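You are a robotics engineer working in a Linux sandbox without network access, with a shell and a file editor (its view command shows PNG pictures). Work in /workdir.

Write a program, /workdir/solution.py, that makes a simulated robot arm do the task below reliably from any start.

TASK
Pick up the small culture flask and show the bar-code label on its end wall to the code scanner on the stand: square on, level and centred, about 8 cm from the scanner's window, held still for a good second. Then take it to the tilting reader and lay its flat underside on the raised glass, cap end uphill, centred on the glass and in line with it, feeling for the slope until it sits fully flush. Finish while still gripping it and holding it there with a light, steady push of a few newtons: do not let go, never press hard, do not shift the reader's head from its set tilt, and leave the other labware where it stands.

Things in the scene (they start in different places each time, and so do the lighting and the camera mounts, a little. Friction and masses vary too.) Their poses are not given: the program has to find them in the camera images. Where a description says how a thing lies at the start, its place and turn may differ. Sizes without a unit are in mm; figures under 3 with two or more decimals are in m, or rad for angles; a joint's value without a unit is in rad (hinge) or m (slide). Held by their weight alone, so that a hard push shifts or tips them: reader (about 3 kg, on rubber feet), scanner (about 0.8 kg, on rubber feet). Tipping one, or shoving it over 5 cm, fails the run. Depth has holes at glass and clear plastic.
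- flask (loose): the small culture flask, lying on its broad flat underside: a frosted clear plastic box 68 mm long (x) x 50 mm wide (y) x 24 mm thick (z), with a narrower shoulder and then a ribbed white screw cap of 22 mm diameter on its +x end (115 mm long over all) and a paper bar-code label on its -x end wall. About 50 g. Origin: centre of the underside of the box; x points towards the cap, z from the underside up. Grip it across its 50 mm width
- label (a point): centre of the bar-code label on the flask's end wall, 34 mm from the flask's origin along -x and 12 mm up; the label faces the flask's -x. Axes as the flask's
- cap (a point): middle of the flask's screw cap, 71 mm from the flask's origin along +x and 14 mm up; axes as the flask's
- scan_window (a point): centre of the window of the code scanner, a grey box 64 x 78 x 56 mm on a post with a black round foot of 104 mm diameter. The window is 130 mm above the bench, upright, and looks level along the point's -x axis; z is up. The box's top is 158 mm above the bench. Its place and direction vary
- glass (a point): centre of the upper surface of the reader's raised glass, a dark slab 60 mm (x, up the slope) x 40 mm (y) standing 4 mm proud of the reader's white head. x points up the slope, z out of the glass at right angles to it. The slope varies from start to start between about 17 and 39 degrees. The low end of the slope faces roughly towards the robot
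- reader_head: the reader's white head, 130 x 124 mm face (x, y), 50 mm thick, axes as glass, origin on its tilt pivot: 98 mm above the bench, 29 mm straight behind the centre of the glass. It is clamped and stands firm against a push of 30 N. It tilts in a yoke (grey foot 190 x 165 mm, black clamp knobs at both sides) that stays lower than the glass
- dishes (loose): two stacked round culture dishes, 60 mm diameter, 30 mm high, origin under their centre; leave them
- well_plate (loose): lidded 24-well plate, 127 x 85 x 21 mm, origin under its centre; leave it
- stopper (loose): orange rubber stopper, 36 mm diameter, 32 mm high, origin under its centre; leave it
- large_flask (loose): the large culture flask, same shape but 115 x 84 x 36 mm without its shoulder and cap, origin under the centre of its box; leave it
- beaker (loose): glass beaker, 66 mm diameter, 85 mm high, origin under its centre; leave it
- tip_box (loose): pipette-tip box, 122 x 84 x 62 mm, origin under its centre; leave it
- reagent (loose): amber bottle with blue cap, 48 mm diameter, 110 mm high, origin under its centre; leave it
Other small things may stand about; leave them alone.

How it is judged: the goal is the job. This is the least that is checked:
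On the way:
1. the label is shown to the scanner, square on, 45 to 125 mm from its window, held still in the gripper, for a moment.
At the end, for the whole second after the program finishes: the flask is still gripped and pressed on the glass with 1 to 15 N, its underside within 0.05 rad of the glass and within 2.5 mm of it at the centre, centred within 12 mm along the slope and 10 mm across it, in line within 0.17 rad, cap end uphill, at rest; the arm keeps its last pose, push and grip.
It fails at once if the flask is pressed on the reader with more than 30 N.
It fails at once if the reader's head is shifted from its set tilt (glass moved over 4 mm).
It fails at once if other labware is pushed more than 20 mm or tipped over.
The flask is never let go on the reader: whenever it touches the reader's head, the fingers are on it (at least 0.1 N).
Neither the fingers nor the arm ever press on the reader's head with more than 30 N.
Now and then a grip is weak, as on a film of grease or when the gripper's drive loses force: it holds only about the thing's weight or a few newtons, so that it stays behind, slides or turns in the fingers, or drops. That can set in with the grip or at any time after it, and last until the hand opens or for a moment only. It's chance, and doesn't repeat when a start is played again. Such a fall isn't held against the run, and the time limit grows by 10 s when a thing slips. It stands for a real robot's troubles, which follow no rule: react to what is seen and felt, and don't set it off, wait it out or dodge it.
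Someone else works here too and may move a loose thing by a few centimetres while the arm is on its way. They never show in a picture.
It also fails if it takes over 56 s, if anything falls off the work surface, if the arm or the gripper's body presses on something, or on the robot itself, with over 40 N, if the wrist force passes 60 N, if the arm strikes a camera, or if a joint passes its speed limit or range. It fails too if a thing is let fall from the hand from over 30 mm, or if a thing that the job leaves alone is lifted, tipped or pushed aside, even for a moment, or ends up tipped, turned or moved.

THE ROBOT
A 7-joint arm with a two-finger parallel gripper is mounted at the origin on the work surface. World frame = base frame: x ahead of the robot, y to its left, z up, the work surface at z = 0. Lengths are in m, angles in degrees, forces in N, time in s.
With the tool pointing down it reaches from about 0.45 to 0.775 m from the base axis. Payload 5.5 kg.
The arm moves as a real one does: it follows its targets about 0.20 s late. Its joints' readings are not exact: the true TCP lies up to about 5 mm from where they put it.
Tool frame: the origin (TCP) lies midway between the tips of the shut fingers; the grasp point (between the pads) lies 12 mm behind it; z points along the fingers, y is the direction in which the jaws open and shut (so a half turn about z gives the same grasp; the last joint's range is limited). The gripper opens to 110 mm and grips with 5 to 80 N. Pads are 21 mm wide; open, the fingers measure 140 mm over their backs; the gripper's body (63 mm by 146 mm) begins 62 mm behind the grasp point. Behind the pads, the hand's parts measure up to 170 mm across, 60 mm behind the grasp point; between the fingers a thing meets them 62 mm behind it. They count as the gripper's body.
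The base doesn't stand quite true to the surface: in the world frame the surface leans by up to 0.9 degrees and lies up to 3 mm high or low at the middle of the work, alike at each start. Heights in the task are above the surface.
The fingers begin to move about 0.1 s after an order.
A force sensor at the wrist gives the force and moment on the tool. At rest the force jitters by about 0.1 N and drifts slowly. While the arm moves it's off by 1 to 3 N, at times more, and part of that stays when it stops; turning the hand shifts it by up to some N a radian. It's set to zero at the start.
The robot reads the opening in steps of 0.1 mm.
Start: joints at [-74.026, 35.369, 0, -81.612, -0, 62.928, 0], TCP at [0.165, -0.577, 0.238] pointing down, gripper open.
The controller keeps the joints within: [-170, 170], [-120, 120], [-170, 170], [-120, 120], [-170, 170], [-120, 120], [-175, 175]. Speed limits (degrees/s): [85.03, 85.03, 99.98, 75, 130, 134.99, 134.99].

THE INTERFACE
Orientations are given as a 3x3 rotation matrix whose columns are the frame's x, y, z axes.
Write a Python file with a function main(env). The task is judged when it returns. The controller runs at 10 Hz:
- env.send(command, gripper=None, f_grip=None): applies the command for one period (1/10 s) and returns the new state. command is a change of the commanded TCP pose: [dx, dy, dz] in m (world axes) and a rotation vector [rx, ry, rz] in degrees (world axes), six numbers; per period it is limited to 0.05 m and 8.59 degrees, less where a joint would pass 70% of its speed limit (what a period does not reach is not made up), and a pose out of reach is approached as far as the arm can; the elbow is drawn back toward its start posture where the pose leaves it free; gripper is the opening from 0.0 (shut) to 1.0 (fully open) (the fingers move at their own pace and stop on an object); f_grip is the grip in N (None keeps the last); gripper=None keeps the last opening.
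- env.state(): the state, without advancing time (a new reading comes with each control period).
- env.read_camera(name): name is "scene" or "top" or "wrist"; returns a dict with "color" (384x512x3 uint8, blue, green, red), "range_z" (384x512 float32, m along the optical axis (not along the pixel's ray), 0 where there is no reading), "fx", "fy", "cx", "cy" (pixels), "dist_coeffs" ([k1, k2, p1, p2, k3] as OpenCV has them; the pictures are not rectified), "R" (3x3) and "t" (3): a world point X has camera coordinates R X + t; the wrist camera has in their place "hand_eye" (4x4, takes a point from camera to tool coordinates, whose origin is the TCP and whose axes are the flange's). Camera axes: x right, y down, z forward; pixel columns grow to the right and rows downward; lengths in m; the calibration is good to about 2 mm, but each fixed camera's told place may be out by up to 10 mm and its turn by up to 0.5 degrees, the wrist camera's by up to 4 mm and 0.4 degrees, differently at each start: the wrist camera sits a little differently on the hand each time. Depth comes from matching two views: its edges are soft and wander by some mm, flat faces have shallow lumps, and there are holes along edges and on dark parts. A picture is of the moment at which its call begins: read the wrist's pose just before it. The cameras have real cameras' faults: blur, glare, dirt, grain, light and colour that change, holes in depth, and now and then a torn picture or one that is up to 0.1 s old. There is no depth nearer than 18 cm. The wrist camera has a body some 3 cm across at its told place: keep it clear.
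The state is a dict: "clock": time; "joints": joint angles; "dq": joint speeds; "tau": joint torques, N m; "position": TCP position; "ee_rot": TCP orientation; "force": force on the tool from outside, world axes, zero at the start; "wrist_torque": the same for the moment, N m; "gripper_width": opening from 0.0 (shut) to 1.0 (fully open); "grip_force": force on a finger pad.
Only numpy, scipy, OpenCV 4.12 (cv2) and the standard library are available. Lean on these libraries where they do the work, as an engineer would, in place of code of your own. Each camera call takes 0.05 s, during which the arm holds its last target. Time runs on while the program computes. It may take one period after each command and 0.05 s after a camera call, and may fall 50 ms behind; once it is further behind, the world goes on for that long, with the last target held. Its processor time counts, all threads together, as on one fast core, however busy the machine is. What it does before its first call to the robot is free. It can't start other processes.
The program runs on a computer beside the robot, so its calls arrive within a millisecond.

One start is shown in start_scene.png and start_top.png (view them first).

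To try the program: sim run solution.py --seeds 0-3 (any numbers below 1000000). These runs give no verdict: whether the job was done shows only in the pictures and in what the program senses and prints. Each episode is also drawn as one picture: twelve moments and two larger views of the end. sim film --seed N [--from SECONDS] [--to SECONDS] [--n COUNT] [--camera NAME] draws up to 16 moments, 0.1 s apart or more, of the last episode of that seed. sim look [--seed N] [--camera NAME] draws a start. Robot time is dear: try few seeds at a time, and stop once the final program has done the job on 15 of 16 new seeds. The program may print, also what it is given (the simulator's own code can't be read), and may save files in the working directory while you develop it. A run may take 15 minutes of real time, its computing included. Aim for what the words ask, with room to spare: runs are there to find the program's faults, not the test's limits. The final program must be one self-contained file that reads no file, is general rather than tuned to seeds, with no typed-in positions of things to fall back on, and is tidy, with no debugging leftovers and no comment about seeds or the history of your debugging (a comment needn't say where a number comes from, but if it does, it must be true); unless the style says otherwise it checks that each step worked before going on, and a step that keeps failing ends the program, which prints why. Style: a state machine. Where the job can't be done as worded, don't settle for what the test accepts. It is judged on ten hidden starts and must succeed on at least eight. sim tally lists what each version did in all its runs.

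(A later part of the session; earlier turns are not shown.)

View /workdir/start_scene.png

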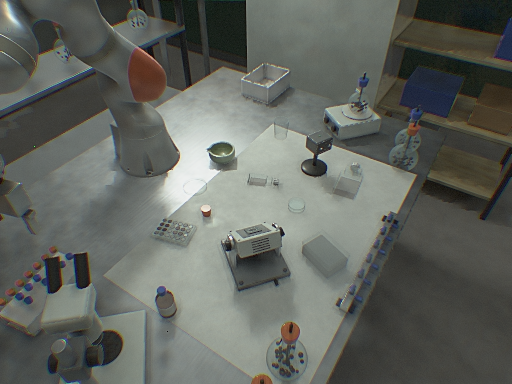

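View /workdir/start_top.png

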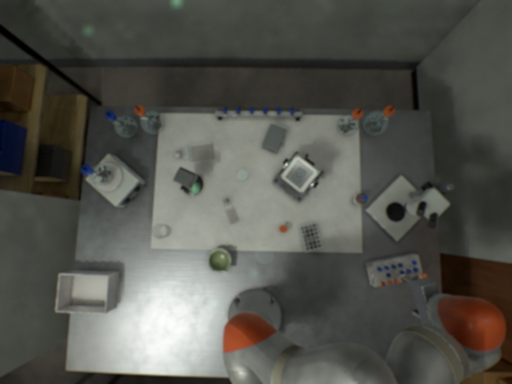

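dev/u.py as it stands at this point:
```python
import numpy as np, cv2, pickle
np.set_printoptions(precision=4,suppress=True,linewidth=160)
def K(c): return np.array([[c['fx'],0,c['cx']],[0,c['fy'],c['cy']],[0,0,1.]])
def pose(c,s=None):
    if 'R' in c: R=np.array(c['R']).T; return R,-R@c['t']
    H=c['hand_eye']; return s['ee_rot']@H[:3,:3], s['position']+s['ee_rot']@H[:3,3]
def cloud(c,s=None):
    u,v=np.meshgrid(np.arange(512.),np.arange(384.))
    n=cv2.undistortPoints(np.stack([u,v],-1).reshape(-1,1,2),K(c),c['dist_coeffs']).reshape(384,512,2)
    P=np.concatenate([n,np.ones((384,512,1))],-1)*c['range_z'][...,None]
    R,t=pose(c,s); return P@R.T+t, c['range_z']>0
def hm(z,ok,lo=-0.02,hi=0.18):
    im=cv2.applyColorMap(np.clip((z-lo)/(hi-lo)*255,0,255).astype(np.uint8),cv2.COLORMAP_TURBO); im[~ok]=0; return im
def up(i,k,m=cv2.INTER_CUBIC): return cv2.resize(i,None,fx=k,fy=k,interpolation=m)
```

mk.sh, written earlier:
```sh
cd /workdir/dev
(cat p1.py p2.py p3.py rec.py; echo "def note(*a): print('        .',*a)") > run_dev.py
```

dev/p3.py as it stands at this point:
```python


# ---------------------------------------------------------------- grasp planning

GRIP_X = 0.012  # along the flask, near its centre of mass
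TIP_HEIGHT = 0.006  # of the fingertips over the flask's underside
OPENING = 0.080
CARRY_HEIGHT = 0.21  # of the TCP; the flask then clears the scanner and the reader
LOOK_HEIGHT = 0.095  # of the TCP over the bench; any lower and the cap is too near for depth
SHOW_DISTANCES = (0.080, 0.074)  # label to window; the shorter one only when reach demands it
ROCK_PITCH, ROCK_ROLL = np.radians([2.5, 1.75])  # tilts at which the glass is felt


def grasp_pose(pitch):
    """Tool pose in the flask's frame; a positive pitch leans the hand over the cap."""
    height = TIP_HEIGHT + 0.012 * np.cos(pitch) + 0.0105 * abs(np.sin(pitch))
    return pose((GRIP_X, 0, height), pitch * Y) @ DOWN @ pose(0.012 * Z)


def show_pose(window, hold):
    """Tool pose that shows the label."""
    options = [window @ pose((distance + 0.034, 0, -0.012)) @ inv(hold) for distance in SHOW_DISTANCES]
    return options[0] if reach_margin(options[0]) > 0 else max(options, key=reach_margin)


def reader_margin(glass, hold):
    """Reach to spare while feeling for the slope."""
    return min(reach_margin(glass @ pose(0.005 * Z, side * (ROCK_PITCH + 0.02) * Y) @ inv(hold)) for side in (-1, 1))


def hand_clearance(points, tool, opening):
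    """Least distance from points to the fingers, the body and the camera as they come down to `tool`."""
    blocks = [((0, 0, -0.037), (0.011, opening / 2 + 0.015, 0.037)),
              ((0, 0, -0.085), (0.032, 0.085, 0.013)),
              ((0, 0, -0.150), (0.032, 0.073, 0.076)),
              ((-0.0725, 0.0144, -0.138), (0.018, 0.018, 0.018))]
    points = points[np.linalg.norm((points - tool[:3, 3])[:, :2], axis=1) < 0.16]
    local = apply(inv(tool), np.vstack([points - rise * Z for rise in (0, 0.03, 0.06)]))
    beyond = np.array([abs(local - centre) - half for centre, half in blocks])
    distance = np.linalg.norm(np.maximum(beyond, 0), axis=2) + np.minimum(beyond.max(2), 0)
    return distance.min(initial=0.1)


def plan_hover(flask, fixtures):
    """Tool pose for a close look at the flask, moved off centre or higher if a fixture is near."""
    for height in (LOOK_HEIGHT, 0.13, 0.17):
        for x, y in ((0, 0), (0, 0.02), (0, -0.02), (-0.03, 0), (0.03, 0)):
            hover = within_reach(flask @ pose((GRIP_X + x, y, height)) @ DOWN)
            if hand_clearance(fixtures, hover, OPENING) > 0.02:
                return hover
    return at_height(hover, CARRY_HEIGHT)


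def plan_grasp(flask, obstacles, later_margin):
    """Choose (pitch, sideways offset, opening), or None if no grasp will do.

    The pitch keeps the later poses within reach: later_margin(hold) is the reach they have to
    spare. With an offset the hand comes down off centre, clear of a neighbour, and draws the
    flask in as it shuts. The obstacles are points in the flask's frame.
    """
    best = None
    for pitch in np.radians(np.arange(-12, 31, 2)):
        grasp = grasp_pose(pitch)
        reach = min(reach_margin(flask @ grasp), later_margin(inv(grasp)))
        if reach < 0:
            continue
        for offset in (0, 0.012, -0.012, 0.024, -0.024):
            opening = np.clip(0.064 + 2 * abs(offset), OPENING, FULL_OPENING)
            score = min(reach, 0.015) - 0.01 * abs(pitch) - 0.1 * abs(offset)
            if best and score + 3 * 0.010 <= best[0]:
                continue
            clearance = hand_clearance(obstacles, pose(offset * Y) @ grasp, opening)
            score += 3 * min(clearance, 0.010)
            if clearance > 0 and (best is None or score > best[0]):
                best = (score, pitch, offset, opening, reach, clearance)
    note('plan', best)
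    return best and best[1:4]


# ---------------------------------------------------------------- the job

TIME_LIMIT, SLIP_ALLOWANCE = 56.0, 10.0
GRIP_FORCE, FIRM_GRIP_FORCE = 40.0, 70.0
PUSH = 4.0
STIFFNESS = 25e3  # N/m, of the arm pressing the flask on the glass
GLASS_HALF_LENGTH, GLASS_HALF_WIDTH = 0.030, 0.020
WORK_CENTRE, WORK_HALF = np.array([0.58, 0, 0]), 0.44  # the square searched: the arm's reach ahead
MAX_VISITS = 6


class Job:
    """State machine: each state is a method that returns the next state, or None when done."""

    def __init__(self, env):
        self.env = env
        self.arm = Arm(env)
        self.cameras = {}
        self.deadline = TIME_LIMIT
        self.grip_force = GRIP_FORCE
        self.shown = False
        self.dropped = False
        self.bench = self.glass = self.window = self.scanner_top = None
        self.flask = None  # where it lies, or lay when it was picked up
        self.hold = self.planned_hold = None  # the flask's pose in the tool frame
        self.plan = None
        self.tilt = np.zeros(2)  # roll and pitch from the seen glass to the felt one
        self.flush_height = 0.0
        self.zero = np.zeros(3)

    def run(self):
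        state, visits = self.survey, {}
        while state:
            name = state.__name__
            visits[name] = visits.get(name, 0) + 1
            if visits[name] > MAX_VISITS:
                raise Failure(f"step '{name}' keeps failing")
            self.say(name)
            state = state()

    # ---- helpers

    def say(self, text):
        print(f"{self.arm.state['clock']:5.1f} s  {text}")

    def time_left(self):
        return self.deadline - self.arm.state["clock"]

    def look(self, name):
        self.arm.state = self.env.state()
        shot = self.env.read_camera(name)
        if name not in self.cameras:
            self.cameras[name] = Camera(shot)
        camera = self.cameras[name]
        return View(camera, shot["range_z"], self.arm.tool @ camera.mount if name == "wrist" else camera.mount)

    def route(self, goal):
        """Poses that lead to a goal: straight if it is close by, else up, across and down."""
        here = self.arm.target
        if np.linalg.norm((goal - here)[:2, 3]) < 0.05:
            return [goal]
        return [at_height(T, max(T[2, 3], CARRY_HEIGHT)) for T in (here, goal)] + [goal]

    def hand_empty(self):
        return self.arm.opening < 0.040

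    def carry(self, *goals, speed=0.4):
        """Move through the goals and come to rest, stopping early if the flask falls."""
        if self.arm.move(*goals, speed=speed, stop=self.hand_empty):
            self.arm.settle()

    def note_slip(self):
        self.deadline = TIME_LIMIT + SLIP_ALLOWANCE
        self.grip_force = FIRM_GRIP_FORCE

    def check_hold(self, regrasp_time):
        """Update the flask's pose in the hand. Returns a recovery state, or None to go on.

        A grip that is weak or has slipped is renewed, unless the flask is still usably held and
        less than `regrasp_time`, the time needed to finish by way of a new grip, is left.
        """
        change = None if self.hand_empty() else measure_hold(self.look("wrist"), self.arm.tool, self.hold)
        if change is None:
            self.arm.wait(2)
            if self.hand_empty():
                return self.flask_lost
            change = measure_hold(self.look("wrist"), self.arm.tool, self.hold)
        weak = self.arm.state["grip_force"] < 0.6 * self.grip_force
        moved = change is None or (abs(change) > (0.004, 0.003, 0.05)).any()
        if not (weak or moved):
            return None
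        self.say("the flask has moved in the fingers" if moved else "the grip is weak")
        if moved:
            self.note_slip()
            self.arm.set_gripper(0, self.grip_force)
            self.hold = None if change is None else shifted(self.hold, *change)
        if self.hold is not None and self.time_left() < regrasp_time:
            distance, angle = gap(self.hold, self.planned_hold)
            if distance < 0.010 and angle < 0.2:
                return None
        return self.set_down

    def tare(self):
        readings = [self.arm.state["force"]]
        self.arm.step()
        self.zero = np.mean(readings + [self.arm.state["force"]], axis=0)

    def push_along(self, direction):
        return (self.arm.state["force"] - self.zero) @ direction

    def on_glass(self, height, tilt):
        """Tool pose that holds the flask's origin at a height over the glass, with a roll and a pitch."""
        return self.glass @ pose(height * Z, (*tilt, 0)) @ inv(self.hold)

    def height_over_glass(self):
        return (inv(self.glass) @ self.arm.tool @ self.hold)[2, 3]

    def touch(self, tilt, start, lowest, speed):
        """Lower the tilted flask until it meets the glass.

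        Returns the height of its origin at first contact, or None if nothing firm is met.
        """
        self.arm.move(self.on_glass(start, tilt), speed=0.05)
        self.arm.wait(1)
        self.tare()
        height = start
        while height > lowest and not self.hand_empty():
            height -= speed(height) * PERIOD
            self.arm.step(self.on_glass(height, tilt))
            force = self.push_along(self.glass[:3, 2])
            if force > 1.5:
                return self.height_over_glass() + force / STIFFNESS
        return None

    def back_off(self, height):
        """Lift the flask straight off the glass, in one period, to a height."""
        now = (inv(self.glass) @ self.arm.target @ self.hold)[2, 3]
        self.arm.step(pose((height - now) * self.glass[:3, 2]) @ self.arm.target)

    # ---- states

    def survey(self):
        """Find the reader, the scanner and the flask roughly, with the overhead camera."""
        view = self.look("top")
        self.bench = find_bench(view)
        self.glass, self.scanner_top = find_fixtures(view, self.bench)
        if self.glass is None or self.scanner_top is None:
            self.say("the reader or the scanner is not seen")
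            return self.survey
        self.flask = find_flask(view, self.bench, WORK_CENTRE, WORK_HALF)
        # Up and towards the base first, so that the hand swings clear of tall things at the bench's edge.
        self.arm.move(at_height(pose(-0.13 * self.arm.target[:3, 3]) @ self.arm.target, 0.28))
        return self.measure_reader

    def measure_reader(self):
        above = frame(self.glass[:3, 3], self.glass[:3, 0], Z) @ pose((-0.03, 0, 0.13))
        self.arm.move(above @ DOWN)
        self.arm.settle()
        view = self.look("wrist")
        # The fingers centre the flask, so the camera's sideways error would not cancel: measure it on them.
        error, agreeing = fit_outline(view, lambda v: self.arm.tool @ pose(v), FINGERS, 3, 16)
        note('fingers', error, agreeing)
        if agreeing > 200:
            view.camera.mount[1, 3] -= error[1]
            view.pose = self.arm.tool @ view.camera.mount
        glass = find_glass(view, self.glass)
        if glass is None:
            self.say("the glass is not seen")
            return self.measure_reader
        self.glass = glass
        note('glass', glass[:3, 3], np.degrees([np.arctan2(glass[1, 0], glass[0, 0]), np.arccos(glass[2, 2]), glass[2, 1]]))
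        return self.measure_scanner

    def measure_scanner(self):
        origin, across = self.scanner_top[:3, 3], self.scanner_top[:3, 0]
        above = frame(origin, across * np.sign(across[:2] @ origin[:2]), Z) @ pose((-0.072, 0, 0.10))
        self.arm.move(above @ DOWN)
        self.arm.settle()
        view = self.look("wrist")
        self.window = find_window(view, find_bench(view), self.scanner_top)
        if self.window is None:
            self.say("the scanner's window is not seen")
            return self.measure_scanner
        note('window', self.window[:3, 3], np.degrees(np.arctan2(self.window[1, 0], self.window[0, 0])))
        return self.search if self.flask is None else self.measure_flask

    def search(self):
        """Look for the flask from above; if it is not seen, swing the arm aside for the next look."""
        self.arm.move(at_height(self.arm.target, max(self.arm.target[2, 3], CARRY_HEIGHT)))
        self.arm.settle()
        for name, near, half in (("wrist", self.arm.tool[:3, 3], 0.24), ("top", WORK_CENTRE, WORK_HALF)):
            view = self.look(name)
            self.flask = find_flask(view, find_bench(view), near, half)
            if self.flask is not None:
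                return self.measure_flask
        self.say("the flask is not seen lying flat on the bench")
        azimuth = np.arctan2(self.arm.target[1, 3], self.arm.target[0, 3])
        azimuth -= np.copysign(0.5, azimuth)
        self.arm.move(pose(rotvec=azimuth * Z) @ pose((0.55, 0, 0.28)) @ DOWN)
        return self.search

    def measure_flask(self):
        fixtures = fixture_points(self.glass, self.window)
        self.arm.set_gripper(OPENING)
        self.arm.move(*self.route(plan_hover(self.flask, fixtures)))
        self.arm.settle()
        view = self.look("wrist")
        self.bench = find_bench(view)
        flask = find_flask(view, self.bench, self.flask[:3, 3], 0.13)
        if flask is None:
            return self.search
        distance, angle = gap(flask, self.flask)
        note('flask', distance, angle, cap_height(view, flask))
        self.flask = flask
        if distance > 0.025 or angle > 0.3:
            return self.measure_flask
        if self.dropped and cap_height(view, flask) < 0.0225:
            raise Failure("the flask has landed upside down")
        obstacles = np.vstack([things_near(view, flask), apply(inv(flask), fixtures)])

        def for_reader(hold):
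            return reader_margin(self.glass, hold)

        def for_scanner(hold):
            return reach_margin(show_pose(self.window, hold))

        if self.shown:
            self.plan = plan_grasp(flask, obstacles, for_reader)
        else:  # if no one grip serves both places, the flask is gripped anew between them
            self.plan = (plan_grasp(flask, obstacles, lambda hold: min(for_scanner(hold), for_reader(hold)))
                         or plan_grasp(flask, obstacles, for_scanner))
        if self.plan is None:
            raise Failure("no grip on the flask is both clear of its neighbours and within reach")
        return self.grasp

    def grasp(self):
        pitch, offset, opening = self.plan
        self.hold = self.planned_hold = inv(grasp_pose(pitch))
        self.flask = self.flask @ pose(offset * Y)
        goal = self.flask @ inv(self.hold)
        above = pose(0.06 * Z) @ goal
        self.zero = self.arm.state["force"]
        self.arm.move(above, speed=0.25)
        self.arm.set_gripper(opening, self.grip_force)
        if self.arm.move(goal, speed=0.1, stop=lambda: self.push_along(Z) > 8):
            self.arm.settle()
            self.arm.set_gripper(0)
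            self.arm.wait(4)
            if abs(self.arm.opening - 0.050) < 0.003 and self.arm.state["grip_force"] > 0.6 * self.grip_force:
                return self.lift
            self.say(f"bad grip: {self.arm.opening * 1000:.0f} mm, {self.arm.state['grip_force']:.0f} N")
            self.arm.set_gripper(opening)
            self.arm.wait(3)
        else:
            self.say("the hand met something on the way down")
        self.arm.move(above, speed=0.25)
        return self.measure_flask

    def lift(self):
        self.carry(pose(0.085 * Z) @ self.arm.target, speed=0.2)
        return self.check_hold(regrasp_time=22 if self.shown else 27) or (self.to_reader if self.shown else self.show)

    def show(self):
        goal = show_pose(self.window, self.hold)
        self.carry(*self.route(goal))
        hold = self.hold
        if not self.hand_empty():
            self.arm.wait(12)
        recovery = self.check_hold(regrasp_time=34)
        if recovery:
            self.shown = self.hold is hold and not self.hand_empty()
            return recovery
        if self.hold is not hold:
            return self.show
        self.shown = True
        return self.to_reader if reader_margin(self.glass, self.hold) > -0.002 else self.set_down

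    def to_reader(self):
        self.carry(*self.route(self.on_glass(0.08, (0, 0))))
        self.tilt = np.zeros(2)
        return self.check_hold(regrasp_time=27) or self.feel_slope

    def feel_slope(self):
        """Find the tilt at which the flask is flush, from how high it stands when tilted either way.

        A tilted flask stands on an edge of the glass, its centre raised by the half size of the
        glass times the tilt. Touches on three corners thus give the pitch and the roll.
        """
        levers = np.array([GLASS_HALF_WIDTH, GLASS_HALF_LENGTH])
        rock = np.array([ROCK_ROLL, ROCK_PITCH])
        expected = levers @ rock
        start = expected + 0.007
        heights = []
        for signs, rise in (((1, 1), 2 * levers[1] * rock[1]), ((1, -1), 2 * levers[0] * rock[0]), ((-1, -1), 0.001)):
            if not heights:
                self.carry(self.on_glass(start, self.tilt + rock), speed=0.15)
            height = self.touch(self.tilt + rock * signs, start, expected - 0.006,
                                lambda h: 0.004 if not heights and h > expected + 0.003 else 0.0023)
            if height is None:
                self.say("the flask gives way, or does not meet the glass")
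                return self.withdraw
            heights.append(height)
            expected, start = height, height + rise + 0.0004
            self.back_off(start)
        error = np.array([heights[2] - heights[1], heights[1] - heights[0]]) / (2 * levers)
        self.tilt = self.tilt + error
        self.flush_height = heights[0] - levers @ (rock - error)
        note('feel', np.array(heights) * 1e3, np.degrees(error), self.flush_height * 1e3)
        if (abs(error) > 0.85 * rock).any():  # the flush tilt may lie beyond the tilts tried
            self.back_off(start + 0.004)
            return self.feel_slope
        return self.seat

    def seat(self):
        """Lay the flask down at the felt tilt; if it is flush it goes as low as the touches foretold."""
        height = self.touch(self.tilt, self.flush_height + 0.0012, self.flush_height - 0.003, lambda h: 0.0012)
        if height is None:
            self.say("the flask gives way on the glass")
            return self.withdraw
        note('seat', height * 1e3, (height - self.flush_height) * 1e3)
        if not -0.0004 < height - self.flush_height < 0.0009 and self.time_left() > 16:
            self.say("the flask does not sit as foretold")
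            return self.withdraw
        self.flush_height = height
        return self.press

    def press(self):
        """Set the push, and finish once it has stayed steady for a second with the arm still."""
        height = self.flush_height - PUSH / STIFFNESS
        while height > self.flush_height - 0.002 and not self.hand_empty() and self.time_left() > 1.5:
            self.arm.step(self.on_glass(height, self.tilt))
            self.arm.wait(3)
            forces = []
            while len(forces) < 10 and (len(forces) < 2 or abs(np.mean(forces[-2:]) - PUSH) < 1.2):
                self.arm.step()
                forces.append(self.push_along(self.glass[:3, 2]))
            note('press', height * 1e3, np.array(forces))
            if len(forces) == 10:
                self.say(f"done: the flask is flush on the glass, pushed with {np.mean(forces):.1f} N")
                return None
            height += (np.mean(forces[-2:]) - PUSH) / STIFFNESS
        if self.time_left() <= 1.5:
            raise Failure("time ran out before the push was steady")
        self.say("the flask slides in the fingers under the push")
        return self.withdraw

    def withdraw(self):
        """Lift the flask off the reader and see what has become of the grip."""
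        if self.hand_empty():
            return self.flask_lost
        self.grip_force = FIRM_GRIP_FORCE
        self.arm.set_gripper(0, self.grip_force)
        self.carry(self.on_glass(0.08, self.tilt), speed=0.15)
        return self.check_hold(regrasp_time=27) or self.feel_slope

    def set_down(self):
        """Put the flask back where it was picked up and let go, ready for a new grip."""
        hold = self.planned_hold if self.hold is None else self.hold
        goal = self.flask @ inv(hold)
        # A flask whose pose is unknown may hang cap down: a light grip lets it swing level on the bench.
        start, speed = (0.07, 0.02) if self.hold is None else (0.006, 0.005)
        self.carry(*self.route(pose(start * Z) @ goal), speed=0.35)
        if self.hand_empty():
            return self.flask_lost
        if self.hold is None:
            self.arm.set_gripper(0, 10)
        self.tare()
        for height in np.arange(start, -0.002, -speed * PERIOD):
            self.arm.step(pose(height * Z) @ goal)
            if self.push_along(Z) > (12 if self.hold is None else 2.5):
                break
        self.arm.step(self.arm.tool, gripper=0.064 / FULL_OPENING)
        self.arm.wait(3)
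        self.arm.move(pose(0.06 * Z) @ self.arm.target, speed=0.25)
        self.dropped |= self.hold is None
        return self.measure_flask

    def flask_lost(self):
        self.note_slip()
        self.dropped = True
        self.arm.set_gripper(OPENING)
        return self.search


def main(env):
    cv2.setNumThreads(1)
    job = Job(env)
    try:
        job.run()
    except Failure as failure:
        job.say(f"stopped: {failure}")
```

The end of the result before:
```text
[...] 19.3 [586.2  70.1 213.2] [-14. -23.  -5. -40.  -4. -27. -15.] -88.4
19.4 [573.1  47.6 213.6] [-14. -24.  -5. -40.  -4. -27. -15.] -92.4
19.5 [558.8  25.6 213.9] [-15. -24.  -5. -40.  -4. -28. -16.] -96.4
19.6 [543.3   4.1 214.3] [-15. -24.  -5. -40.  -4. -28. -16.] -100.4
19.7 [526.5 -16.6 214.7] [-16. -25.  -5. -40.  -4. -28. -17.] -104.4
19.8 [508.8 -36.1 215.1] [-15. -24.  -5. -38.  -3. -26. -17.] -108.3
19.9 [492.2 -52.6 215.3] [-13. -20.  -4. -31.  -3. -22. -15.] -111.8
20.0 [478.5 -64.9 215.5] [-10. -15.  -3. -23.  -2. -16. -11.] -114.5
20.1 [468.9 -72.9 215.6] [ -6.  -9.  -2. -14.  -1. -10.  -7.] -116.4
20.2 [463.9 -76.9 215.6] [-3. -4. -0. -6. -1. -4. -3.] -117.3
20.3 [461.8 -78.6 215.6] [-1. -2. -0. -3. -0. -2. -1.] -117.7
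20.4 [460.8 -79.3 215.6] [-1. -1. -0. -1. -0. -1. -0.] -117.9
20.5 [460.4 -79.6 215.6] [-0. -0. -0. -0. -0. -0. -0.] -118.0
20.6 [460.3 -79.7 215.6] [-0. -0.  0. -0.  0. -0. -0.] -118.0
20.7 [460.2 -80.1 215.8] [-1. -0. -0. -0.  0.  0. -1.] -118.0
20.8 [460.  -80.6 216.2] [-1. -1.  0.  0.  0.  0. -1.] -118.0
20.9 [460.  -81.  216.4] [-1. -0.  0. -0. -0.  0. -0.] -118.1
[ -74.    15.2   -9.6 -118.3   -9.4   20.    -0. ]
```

```bash
cd /workdir; sed -i 's/self.arm.wait(12)/self.arm.wait(14)/' dev/p3.py; sh dev/mk.sh; sim run dev/run_dev.py --seeds 8-11
```

```text
seed 8: ran (37.2 s, 0.05 s of it while the program computed)
  peaks (forces smoothed over 0.04 s; joint_speed as a share of its limit): {'wrist_N': 10.37, 'joint_speed': 0.54}; upsets: ['flask was moved 16 mm at 7.5 s']
  printed:
      0.0 s  survey
      0.7 s  measure_reader
            . fingers [ 0.0004  0.0016 -0.0007] 454
            . glass [ 0.6029 -0.27    0.1324] [-26.2153  36.3108  -0.8364]
      3.4 s  measure_scanner
            . stub 0.9702393 0.00454834
            . window [0.6044 0.2733 0.1339] -35.433875643088506
      6.3 s  measure_flask
            . flask 0.019228225500799733 0.007259378421608793 0.024297774
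            . plan (np.float64(0.045), np.float64(0.0), 0, np.float64(0.08), np.float64(0.06751681104858509), np.float64(0.0379516445970609))
      8.6 s  grasp
     10.8 s  lift
            . hold [ 0.3843  0.8443 -0.932  -0.5356] 471 0 0
     12.1 s  show
            . hold [ 0.4809  1.7045 -1.3619 -0.2846] 304 0 0
     16.8 s  to_reader
            . hold [ 0.4493  1.5313 -1.0726 -0.4519] 474 0 2
     19.4 s  feel_slope
            . feel [1.2198 1.3017 1.131 ] [-0.2445  0.0783] -0.7444852411086784
     31.6 s  seat
            . seat -0.2854180158583607 0.45906722525031773
     33.9 s  press
            . press -0.44541801585836066 [0.0441 0.0261]
            . press -0.6040141044502477 [4.824  4.7284 4.9101 4.854  4.911  4.9169 4.9127 4.7849 4.9066 4.9098]
     35.9 s  done: the flask is flush on the glass, pushed with 4.9 N
    /workdir/dev/data/r_5235.pkl
seed 9: ran (52.3 s)
  peaks (forces smoothed over 0.04 s; joint_speed as a share of its limit): {'wrist_N': 8.33, 'joint_speed': 0.55}; upsets: ['flask was moved 22 mm at 8.2 s']
  printed:
      0.0 s  survey
      0.7 s  measure_reader
            . fingers [-0.0003 -0.0014 -0.0012] 348
            . glass [ 0.6658 -0.2092  0.1328] [-24.6771  33.1627  -1.5314]
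      3.5 s  measure_scanner
            . stub 0.9847021 0.0
            . window [0.5893 0.4388 0.1333] -39.00919661076942
      6.6 s  measure_flask
            . flask 0.03528173355205761 0.010591778761441618 0.024040278
      9.7 s  measure_flask
            . flask 0.00036245363727331717 0.004529424884295981 0.024169097
            . plan (np.float64(0.045), np.float64(0.0), 0, np.float64(0.08), np.float64(0.034190765182812166), np.float64(0.03395708574631619))
     11.3 s  grasp
     13.6 s  lift
            . hold [ 0.1533  1.7853 -0.8901 -0.4262] 482 0 0
     14.8 s  show
            . hold [ 0.5714  3.4466  2.1394 -0.3116] 327 0 0
     19.2 s  the flask has moved in the fingers
     19.4 s  set_down
     24.1 s  measure_flask
            . flask 0.0005412477105284972 0.0045057923969930025 0.024321925
            . plan (np.float64(0.045), np.float64(0.0), 0, np.float64(0.08), np.float64(0.034190765182812166), np.float64(0.03483485514518882))
     24.9 s  grasp
     27.1 s  lift
            . hold [-0.265   1.29   -0.4444 -0.5019] 474 0 0
     28.3 s  show
            . hold [ 0.2919  3.5317  2.0192 -0.2794] 314 0 0
     32.8 s  the flask has moved in the fingers
     32.9 s  show
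            . hold [-0.4611 -1.8096 -2.5478 -0.3443] 344 1 2
     35.0 s  to_reader
            . hold [-0.3551 -1.3758 -2.6509 -0.3421] 483 0 0
     38.5 s  feel_slope
            . feel [5.171  7.1366 6.9999] [-0.1958  1.877 ] 4.1656103483272595
     45.6 s  seat
            . seat 4.4219966597739715 0.2563863114467121
     47.8 s  press
            . press 4.261996659773971 [0.4543 0.2527]
            . press 4.116136809897855 [6.1109 6.1985]
            . press 4.202323895893349 [2.4321 2.4771]
            . press 4.14050840879888 [5.1865 5.1265 5.1918 5.1639 5.165  5.1    5.164  5.1358 5.1657 5.0807]
     51.0 s  done: the flask is flush on the glass, pushed with 5.1 N
    /workdir/dev/data/r_317.pkl
seed 10: ran (46.6 s)
  peaks (forces smoothed over 0.04 s; joint_speed as a share of its limit): {'wrist_N': 16.39, 'joint_speed': 0.53}
  printed:
      0.0 s  survey
      0.7 s  measure_reader
            . fingers [0.0015 0.0021 0.0037] 354
            . glass [ 0.5691 -0.2505  0.132 ] [-41.0527  28.7406   0.4476]
      3.4 s  measure_scanner
            . stub 0.9504199 0.0034570314
            . window [0.616  0.3728 0.1315] -27.200727607580102
      6.5 s  measure_flask
            . flask 0.002155257004292804 0.012334813542431773 0.024011765
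            . plan (np.float64(0.045), np.float64(0.0), 0, np.float64(0.08), np.float64(0.017571447111359384), np.float64(0.1))
      8.7 s  grasp
     10.9 s  lift
            . hold [ 0.1611 -0.0961 -0.1745  0.0517] 453 0 0
     12.1 s  show
            . hold [ 0.3502 -5.4911 -0.4558  0.14  ] 319 2 66
     16.4 s  the flask has moved in the fingers
     16.5 s  set_down
     21.8 s  measure_flask
            . flask 0.0006861163578274184 0.0005788478703026376 0.024222057
            . plan (np.float64(0.045), np.float64(0.0), 0, np.float64(0.08), np.float64(0.017571447111359384), np.float64(0.1))
     22.5 s  grasp
     24.8 s  lift
            . hold [0.1687 0.0542 0.1662 0.1114] 450 1 0
     25.9 s  show
            . hold [ 0.1311  0.2666 -1.1133  0.0829] 308 0 0
     30.2 s  to_reader
            . hold [ 0.1612  0.1972 -0.1724  0.1536] 459 0 0
     33.5 s  feel_slope
            . feel [0.9188 0.7847 0.4775] [-0.4401 -0.128 ] -1.221698420472094
     42.4 s  seat
            . seat -0.9032150434678748 0.31848337700421914
     43.9 s  press
            . press -1.0632150434678749 [3.4219 3.3028 3.4955 3.4532 3.394  3.6317 3.3532 3.4578 3.4352 3.4305]
     45.3 s  done: the flask is flush on the glass, pushed with 3.4 N
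    /workdir/dev/data/r_4391.pkl
seed 11: ran (31.45 s)
  peaks (forces smoothed over 0.04 s; joint_speed as a share of its limit): {'wrist_N': 4.49, 'joint_speed': 0.52}
  printed:
      0.0 s  survey
      0.7 s  measure_reader
            . fingers [ 0.0022 -0.0012  0.001 ] 376
            . glass [ 0.588  -0.2706  0.1343] [-42.1056  20.6614  -0.753 ]
      3.2 s  measure_scanner
            . stub 0.9845362 0.0
            . window [0.5633 0.2735 0.1325] -12.352683942185271
      6.2 s  measure_flask
            . flask 0.008645500340204462 0.00966470940957144 0.024063425
            . plan (np.float64(0.045), np.float64(0.0), 0, np.float64(0.08), np.float64(0.07977006695435551), np.float64(0.049978677009803))
      8.2 s  grasp
     10.5 s  lift
            . hold [ 0.4669  0.6753  1.6408 -0.1486] 459 0 0
     11.7 s  show
            . hold [ -0.2564   2.8129 -10.6612  -0.2701] 176 75 0
     15.4 s  to_reader
            . hold [ 0.2915  0.1727 -0.4091 -0.099 ] 459 0 0
     18.6 s  feel_slope
            . feel [0.8812 0.409  0.4808] [ 0.1028 -0.4509] -1.2388652322079283
     27.2 s  seat
            . seat -0.8812519328094343 0.35761329939849396
     28.8 s  press
            . press -1.0412519328094343 [2.934  2.9148 2.9059 3.0905 3.0743 2.9487 2.8633 3.0441 3.0795 2.9118]
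     30.1 s  done: the flask is flush on the glass, pushed with 3.0 N
    /workdir/dev/data/r_257.pkl
seed 8 drawn, picture: /workdir/pics/film_25_8.png
seed 9 drawn, picture: /workdir/pics/film_25_9.png
seed 10 drawn, picture: /workdir/pics/film_25_10.png
seed 11 drawn, picture: /workdir/pics/film_25_11.png
4 run
```

```bash
cd /workdir/dev; python3 - <<'E'
from u import *
t=[]
for f in ['317','4391','257']:
    D=pickle.load(open('data/r_%s.pkl'%f,'rb'))
    S=[x for x in D['shots'] if x[0]=='wrist' and x[1]['gripper_width']<.5][:2]
    t.append(np.hstack([np.hstack([c['color'][:330,110:460],hm(cloud(c,st)[0][...,2],c['range_z']>0)[:330,110:460]]) for _,st,c in S]))
cv2.imwrite('v.png',np.vstack(t))
D=pickle.load(open('data/r_5235.pkl','rb'))
a,b=np.radians([-26.2,36.3]); n=np.array([-np.sin(b)*np.cos(a),-np.sin(b)*np.sin(a),np.cos(b)]); L=[x for x in D['log'] if x[0]['clock']>19.4]
for s,c,k in L: print('%.1f h%.2f c%.2f F%.1f'%(s['clock'],(s['position']-L[-1][0]['position'])@n*1e3,c[:3]@n*1e3,(s['force']-L[-1][0]['force'])@n+4.9),np.round(s['dq']).astype(int),s['joints'][[2,4,5]].round(0))
E
```

View /workdir/dev/v.png

```text
19.4 h80.50 c0.00 F0.4 [ 0  0  0  0  0 -1  0] [ -5. -14.   6.]
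19.6 h80.34 c-3.58 F0.7 [-1  1  1  1  0  0  0] [ -5. -14.   6.]
19.7 h78.60 c-7.16 F1.7 [-3  4  3  3  0 -1 -1] [ -5. -14.   6.]
19.8 h74.22 c-10.74 F1.0 [-7  9  6  6  0 -1 -2] [ -4. -14.   6.]
19.9 h66.62 c-14.32 F2.4 [-9 14  9 10  1 -1 -4] [ -3. -14.   5.]
20.0 h55.83 c-14.32 F0.3 [-11  17  11  13   1   0  -5] [ -2. -14.   5.]
20.1 h43.25 c-10.74 F0.4 [-11  18  11  14   1   0  -6] [ -1. -14.   5.]
20.2 h31.30 c-7.16 F-1.0 [-9 16  9 13  2  0 -6] [ -0. -14.   5.]
20.3 h21.62 c-3.58 F-0.2 [-6 12  6 10  2  1 -5] [  0. -13.   5.]
20.4 h15.01 c0.00 F-1.1 [-4  7  3  6  3  0 -5] [  1. -13.   6.]
20.5 h11.51 c0.00 F0.1 [-1  3  1  3  3  0 -4] [  1. -13.   6.]
20.6 h9.99 c0.00 F-0.6 [ 0  1  0  1  3  0 -4] [  1. -13.   6.]
20.7 h9.37 c0.00 F-0.2 [ 0  1  0  0  3  0 -3] [  1. -12.   6.]
20.8 h9.12 c0.00 F-0.1 [ 0  0 -1  0  3  0 -3] [  1. -12.   6.]
20.9 h9.02 c0.00 F-0.2 [ 0  0 -1  0  3  0 -3] [  1. -12.   6.]
21.0 h8.99 c0.00 F-0.0 [ 1  0 -1  0  3  0 -3] [  1. -11.   6.]
21.1 h8.97 c0.00 F0.1 [ 0  0 -1  0  3  0 -3] [  1. -11.   6.]
21.2 h8.96 c0.00 F-0.0 [ 0  0 -1  0  3  0 -3] [  1. -11.   6.]
21.3 h8.96 c0.00 F0.0 [ 0  0 -1  0  3  0 -3] [  1. -10.   6.]
21.4 h8.96 c0.00 F-0.0 [ 1  0 -1  0  3  0 -3] [  1. -10.   6.]
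21.5 h8.96 c0.00 F0.0 [ 0  0  0  0  3  0 -3] [  1. -10.   6.]
21.6 h8.96 c0.00 F-0.1 [ 0  0 -1  0  3  0 -3] [ 1. -9.  6.]
21.7 h8.96 c0.00 F-0.1 [ 0  0 -1  0  3  0 -2] [ 1. -9.  6.]
21.8 h8.96 c0.00 F-0.2 [ 0  0  0  0  3  0 -2] [ 0. -9.  6.]
21.9 h8.96 c0.00 F0.0 [ 0  0  0  0  3  0 -2] [ 0. -9.  6.]
22.0 h8.94 c-0.40 F-0.0 [ 0  0 -1  0  2  0 -2] [ 0. -8.  6.]
22.1 h8.76 c-0.40 F0.1 [ 0  0  0  0  2  0 -2] [ 0. -8.  5.]
22.2 h8.47 c-0.40 F0.0 [ 0  0  0  0  2  0 -2] [ 0. -8.  5.]
22.3 h8.11 c-0.40 F0.1 [ 0  1  0  0  2  0 -2] [ 0. -8.  5.]
22.4 h7.73 c-0.40 F-0.2 [ 0  1 -1  0  2  0 -2] [ 0. -7.  5.]
22.5 h7.34 c-0.40 F-0.4 [ 0  1  0  0  2  0 -2] [ 0. -7.  5.]
22.6 h6.94 c-0.40 F-0.2 [ 0  1  0  0  2  0 -2] [ 0. -7.  5.]
22.7 h6.54 c-0.40 F-0.4 [ 0  1  0  0  2  0 -2] [ 0. -7.  5.]
22.8 h6.14 c-0.40 F-0.2 [ 0  1  0  0  2  0 -2] [ 0. -7.  5.]
22.9 h5.74 c-0.40 F-0.1 [ 0  1  0  0  2  0 -2] [ 0. -6.  5.]
23.0 h5.35 c-0.23 F-0.2 [ 0  0  0  0  2  0 -2] [-0. -6.  5.]
23.1 h5.02 c-0.23 F0.2 [ 0  0  0  0  2  0 -2] [-0. -6.  5.]
23.2 h4.75 c-0.23 F0.0 [ 0  0  0  0  2  0 -2] [-0. -6.  5.]
23.3 h4.51 c-0.23 F0.0 [ 0  0  0  0  2  0 -2] [-0. -6.  5.]
23.4 h4.27 c-0.23 F-0.1 [ 0  0  0  0  2  0 -2] [-0. -6.  5.]
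23.5 h4.03 c-0.23 F0.0 [ 0  0  0  0  2  0 -1] [-0. -5.  5.]
23.6 h3.80 c-0.23 F-0.1 [ 0  0  0  0  2  0 -1] [-0. -5.  5.]
23.7 h3.57 c-0.23 F0.1 [ 0  0  0  0  1  0 -1] [-0. -5.  5.]
23.8 h3.34 c-0.23 F-0.1 [ 0  0  0  0  1  0 -1] [-0. -5.  5.]
23.9 h3.10 c-0.23 F-0.1 [ 0  0  0  0  1  0 -1] [-0. -5.  5.]
24.0 h2.88 c-0.23 F0.1 [ 0  0  0  0  1  0 -1] [-0. -5.  5.]
24.1 h2.65 c-0.23 F-0.1 [ 0  0  0  0  1  0 -1] [-0. -4.  5.]
24.2 h2.42 c-0.23 F-0.1 [ 0  0  0  0  1  0 -1] [-0. -4.  5.]
24.3 h2.19 c-0.23 F-0.2 [ 0  0  0  0  1  0 -1] [-0. -4.  5.]
24.4 h1.96 c-0.23 F-0.2 [ 0  0  0  0  1  0 -1] [-0. -4.  5.]
24.5 h1.73 c-0.23 F-0.1 [ 0  0  0  0  1  0 -1] [-0. -4.  5.]
24.6 h1.50 c-0.23 F-0.1 [ 0  0  0  0  1  0 -1] [-0. -4.  5.]
24.7 h1.27 c-0.23 F0.5 [ 0  0  0  0  1  0 -1] [-0. -4.  5.]
24.8 h1.07 c-0.23 F5.2 [ 0  0  0  0  1  0 -1] [-0. -4.  5.]
24.9 h1.10 c3.69 F3.1 [ 0 -1  0 -1  1  0 -1] [-1. -3.  5.]
25.0 h2.29 c0.08 F-0.2 [ 0 -2 -1 -2  1 -1 -1] [-1. -3.  5.]
25.1 h3.40 c0.11 F-0.4 [ 1 -1 -1 -3  1 -4 -1] [-1. -3.  5.]
25.2 h4.00 c0.12 F-0.1 [ 1 -1 -1 -3  1 -7  0] [-1. -3.  4.]
25.3 h4.31 c0.13 F-0.1 [ 1 -1 -2 -4  1 -9  0] [-1. -3.  4.]
25.4 h4.50 c0.06 F-0.4 [ 1  0 -1 -4  1 -8  0] [-1. -3.  3.]
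25.5 h4.63 c0.03 F-0.4 [ 1  0 -1 -3  1 -6 -1] [-1. -3.  2.]
25.6 h4.72 c0.03 F-0.2 [ 1  0 -1 -2  1 -4 -1] [-1. -3.  1.]
25.7 h4.78 c0.02 F-0.0 [ 0  0  0 -1  1 -3 -1] [-1. -3.  1.]
25.8 h4.81 c0.02 F-0.2 [ 0  0  0 -1  1 -2 -1] [-1. -3.  1.]
25.9 h4.83 c0.02 F-0.1 [ 0  0  0 -1  1 -2 -1] [-1. -3.  1.]
26.0 h4.85 c0.02 F-0.0 [ 0  0  0 -1  1 -1 -1] [-1. -2.  1.]
26.1 h4.88 c0.02 F0.0 [ 0  0  0 -1  1 -1 -1] [-1. -2.  0.]
26.2 h4.88 c0.01 F-0.0 [ 0  0  0 -1  1 -1 -1] [-1. -2.  0.]
26.3 h4.90 c0.01 F-0.2 [ 0  0  0 -1  1 -1 -1] [-1. -2.  0.]
26.4 h4.92 c0.01 F-0.1 [ 0  0  0  0  1 -1 -1] [-1. -2.  0.]
26.5 h4.93 c0.01 F-0.1 [ 0  0  0 -1  1 -1  0] [-1. -2. -0.]
26.6 h4.94 c0.01 F-0.4 [ 0  0  0 -1  1 -1 -1] [-1. -2. -0.]
26.7 h4.96 c0.01 F-0.0 [ 0  0  0  0  0 -1  0] [-2. -2. -0.]
26.8 h4.98 c0.02 F0.0 [ 0  0  0 -1  0 -1  0] [-2. -2. -0.]
26.9 h4.99 c0.02 F0.1 [ 0  0  0 -1  0 -1  0] [-2. -2. -1.]
27.0 h5.01 c0.03 F0.1 [ 0  0  0 -1  1 -2  0] [-2. -2. -1.]
27.1 h5.03 c0.04 F0.0 [ 0  0  0 -1  1 -2 -1] [-2. -2. -1.]
27.2 h5.06 c0.07 F-0.1 [ 0  0 -1 -2  1 -4  0] [-2. -2. -1.]
27.3 h5.11 c0.06 F-0.4 [ 1  0 -1 -2  1 -5  0] [-2. -2. -2.]
27.4 h5.17 c0.05 F-0.1 [ 1  0 -1 -2  1 -5  0] [-2. -2. -2.]
27.5 h5.23 c0.04 F-0.1 [ 0  0 -1 -2  1 -4  0] [-2. -2. -3.]
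27.6 h5.27 c0.00 F-0.1 [ 0  0  0 -1  0 -3  0] [-2. -2. -3.]
27.7 h5.30 c0.00 F-0.0 [ 0  0  0  0  0 -1  0] [-2. -2. -3.]
27.8 h5.30 c-0.23 F0.0 [ 0  0  0  0  0 -1  0] [-2. -1. -3.]
27.9 h5.21 c-0.23 F0.1 [0 0 0 0 0 0 0] [-2. -1. -3.]
28.0 h5.04 c-0.23 F0.2 [0 0 0 0 0 0 0] [-2. -1. -3.]
28.1 h4.83 c-0.23 F0.2 [0 0 0 0 0 0 0] [-2. -1. -3.]
28.2 h4.62 c-0.23 F-0.0 [0 0 0 0 0 0 0] [-2. -1. -3.]
28.3 h4.39 c-0.23 F0.0 [0 0 0 0 0 0 0] [-2. -1. -3.]
28.4 h4.17 c-0.23 F0.1 [0 0 0 0 0 0 0] [-2. -1. -3.]
28.5 h3.93 c-0.23 F0.1 [0 0 0 0 0 0 0] [-2. -1. -3.]
28.6 h3.71 c-0.23 F0.1 [0 0 0 0 0 0 0] [-2. -1. -3.]
28.7 h3.47 c-0.23 F0.1 [0 0 0 0 0 0 0] [-2. -1. -3.]
28.8 h3.24 c-0.23 F0.2 [0 0 0 0 0 0 0] [-2. -1. -3.]
28.9 h3.01 c-0.23 F0.0 [0 0 0 0 0 0 0] [-2. -1. -3.]
29.0 h2.79 c-0.23 F0.2 [0 0 0 0 0 0 0] [-2. -1. -3.]
29.1 h2.55 c-0.23 F0.1 [0 0 0 0 0 0 0] [-2. -1. -3.]
29.2 h2.33 c-0.23 F1.8 [0 0 0 0 0 0 0] [-2. -1. -3.]
29.3 h2.26 c2.14 F2.1 [0 0 0 0 0 0 0] [-2. -1. -3.]
29.4 h2.89 c-0.00 F-0.1 [ 0 -1 -1 -1  1  0  0] [-2. -1. -3.]
29.5 h3.50 c-0.00 F-0.1 [ 2 -1 -2  0  1  0  0] [-2. -1. -3.]
29.6 h3.79 c-0.00 F-0.1 [ 4  0 -4  0  2  0  0] [-2. -1. -3.]
29.7 h3.91 c-0.00 F0.1 [ 6  0 -6  0  3  0  1] [-3. -1. -3.]
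29.8 h3.95 c-0.00 F-0.1 [ 9  0 -9  0  3  0  1] [-3. -0. -3.]
29.9 h3.94 c-0.00 F0.2 [ 11   0 -11   0   4   1   2] [-4.  0. -3.]
30.0 h3.92 c-0.00 F0.1 [ 13   1 -13   0   5   1   2] [-6.  1. -3.]
30.1 h3.89 c-0.00 F0.4 [ 14   1 -14   0   5   1   2] [-7.  1. -3.]
30.2 h3.88 c-0.00 F0.3 [ 13   1 -13   0   5   1   2] [-8.  2. -3.]
30.3 h3.90 c-0.00 F0.8 [ 11   1 -11   0   4   1   2] [-10.   2.  -3.]
30.4 h3.94 c0.00 F0.2 [ 7  1 -7  0  2  1  2] [-10.   2.  -3.]
30.5 h3.97 c0.00 F0.1 [ 3  0 -3  0  1  0  1] [-11.   2.  -3.]
30.6 h3.97 c-0.23 F0.1 [ 1  0 -1  0  0  0  1] [-11.   2.  -3.]
30.7 h3.88 c-0.23 F-0.0 [1 0 0 0 0 0 1] [-11.   2.  -3.]
30.8 h3.72 c-0.23 F0.0 [0 0 0 0 0 0 1] [-11.   2.  -3.]
30.9 h3.52 c-0.23 F0.1 [0 0 0 0 0 0 1] [-11.   2.  -3.]
31.0 h3.30 c-0.23 F-0.0 [0 0 0 0 0 0 1] [-11.   2.  -3.]
31.1 h3.07 c-0.23 F0.0 [0 0 0 0 0 0 0] [-11.   2.  -3.]
31.2 h2.84 c-0.23 F-0.1 [0 0 0 0 0 0 0] [-11.   2.  -3.]
31.3 h2.61 c-0.23 F0.1 [0 0 0 0 0 0 0] [-11.   2.  -3.]
31.4 h2.38 c-0.23 F0.1 [0 0 0 0 0 0 0] [-11.   2.  -3.]
31.5 h2.16 c-0.23 F1.8 [0 0 0 0 0 0 0] [-11.   2.  -3.]
31.6 h2.08 c1.91 F2.9 [0 0 0 0 0 0 0] [-11.   2.  -3.]
31.7 h2.62 c-0.16 F0.3 [ 0 -1  0  0 -1  1  0] [-11.   2.  -3.]
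31.8 h3.07 c-0.28 F-0.1 [-2 -1  2  1 -1  2  0] [-11.   2.  -3.]
31.9 h3.14 c-0.38 F-0.2 [-4  0  4  2 -2  4  0] [-11.   2.  -2.]
32.0 h2.98 c-0.46 F-0.4 [-6  0  6  2 -2  5 -1] [-10.   2.  -2.]
32.1 h2.64 c-0.37 F-0.1 [-7  0  7  3 -2  6 -1] [-10.   1.  -1.]
32.2 h2.28 c-0.31 F0.0 [-7  0  6  3 -2  6 -1] [-9.  1. -1.]
32.3 h1.94 c-0.27 F-0.1 [-6  0  6  3 -2  5 -1] [-8.  1. -0.]
32.4 h1.65 c-0.19 F0.2 [-5  0  5  2 -2  4 -1] [-8.  1.  0.]
32.5 h1.40 c-0.12 F-0.1 [-4  0  4  2 -1  3 -1] [-7.  1.  1.]
32.6 h1.22 c-0.06 F-0.0 [-3  0  3  1 -1  2 -1] [-7.  0.  1.]
32.7 h1.11 c0.00 F0.1 [-2  0  2  1 -1  1  0] [-7.  0.  1.]
32.8 h1.05 c0.00 F-0.1 [-1  0  1  0  0  1  0] [-7.  0.  1.]
32.9 h1.02 c-0.12 F0.1 [0 0 0 0 0 0 0] [-7.  0.  1.]
33.0 h0.96 c-0.12 F0.1 [0 0 0 0 0 0 0] [-7.  0.  1.]
33.1 h0.86 c-0.12 F-0.0 [0 0 0 0 0 0 0] [-7.  0.  1.]
33.2 h0.75 c-0.12 F0.1 [0 0 0 0 0 0 0] [-7.  0.  1.]
33.3 h0.64 c-0.12 F0.1 [0 0 0 0 0 0 0] [-7.  0.  1.]
33.4 h0.52 c-0.12 F0.1 [0 0 0 0 0 0 0] [-7.  0.  1.]
33.5 h0.40 c-0.12 F-0.0 [0 0 0 0 0 0 0] [-7.  0.  1.]
33.6 h0.28 c-0.12 F0.1 [0 0 0 0 0 0 0] [-7.  0.  1.]
33.7 h0.17 c-0.12 F-0.0 [0 0 0 0 0 0 0] [-7.  0.  1.]
33.8 h0.04 c-0.12 F1.1 [0 0 0 0 0 0 0] [-7.  0.  1.]
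33.9 h-0.03 c-0.12 F7.9 [0 0 0 0 0 0 0] [-7.  0.  1.]
34.0 h-0.07 c0.42 F11.2 [0 0 0 0 0 0 0] [-7.  0.  1.]
34.1 h-0.00 c0.00 F4.7 [0 0 0 0 0 0 0] [-7.  0.  1.]
34.2 h0.05 c0.00 F0.9 [0 0 0 0 0 0 0] [-7.  0.  1.]
34.3 h0.08 c0.00 F0.1 [0 0 0 0 0 0 0] [-7.  0.  1.]
34.4 h0.09 c0.00 F0.0 [0 0 0 0 0 0 0] [-7.  0.  1.]
34.5 h0.10 c0.00 F0.0 [0 0 0 0 0 0 0] [-7.  0.  1.]
34.6 h0.10 c-0.16 F0.1 [0 0 0 0 0 0 0] [-7.  0.  1.]
34.7 h0.04 c0.00 F1.4 [0 0 0 0 0 0 0] [-7.  0.  1.]
34.8 h0.01 c0.00 F3.4 [0 0 0 0 0 0 0] [-7.  0.  1.]
34.9 h0.00 c0.00 F4.2 [0 0 0 0 0 0 0] [-7.  0.  1.]
35.0 h0.00 c0.00 F4.8 [0 0 0 0 0 0 0] [-7. -0.  1.]
35.1 h-0.00 c0.00 F4.7 [0 0 0 0 0 0 0] [-7. -0.  1.]
35.2 h-0.00 c0.00 F4.9 [0 0 0 0 0 0 0] [-7. -0.  1.]
35.3 h-0.00 c0.00 F4.8 [0 0 0 0 0 0 0] [-7. -0.  1.]
35.4 h-0.00 c0.00 F4.9 [0 0 0 0 0 0 0] [-7. -0.  1.]
35.5 h-0.00 c0.00 F4.9 [0 0 0 0 0 0 0] [-7. -0.  1.]
35.6 h-0.01 c0.00 F4.9 [0 0 0 0 0 0 0] [-7. -0.  1.]
35.7 h-0.00 c0.00 F4.8 [0 0 0 0 0 0 0] [-7. -0.  1.]
35.8 h0.00 c0.00 F4.9 [0 0 0 0 0 0 0] [-7. -0.  1.]
35.9 h0.00 c0.00 F4.9 [0 0 0 0 0 0 0] [-7. -0.  1.]
```

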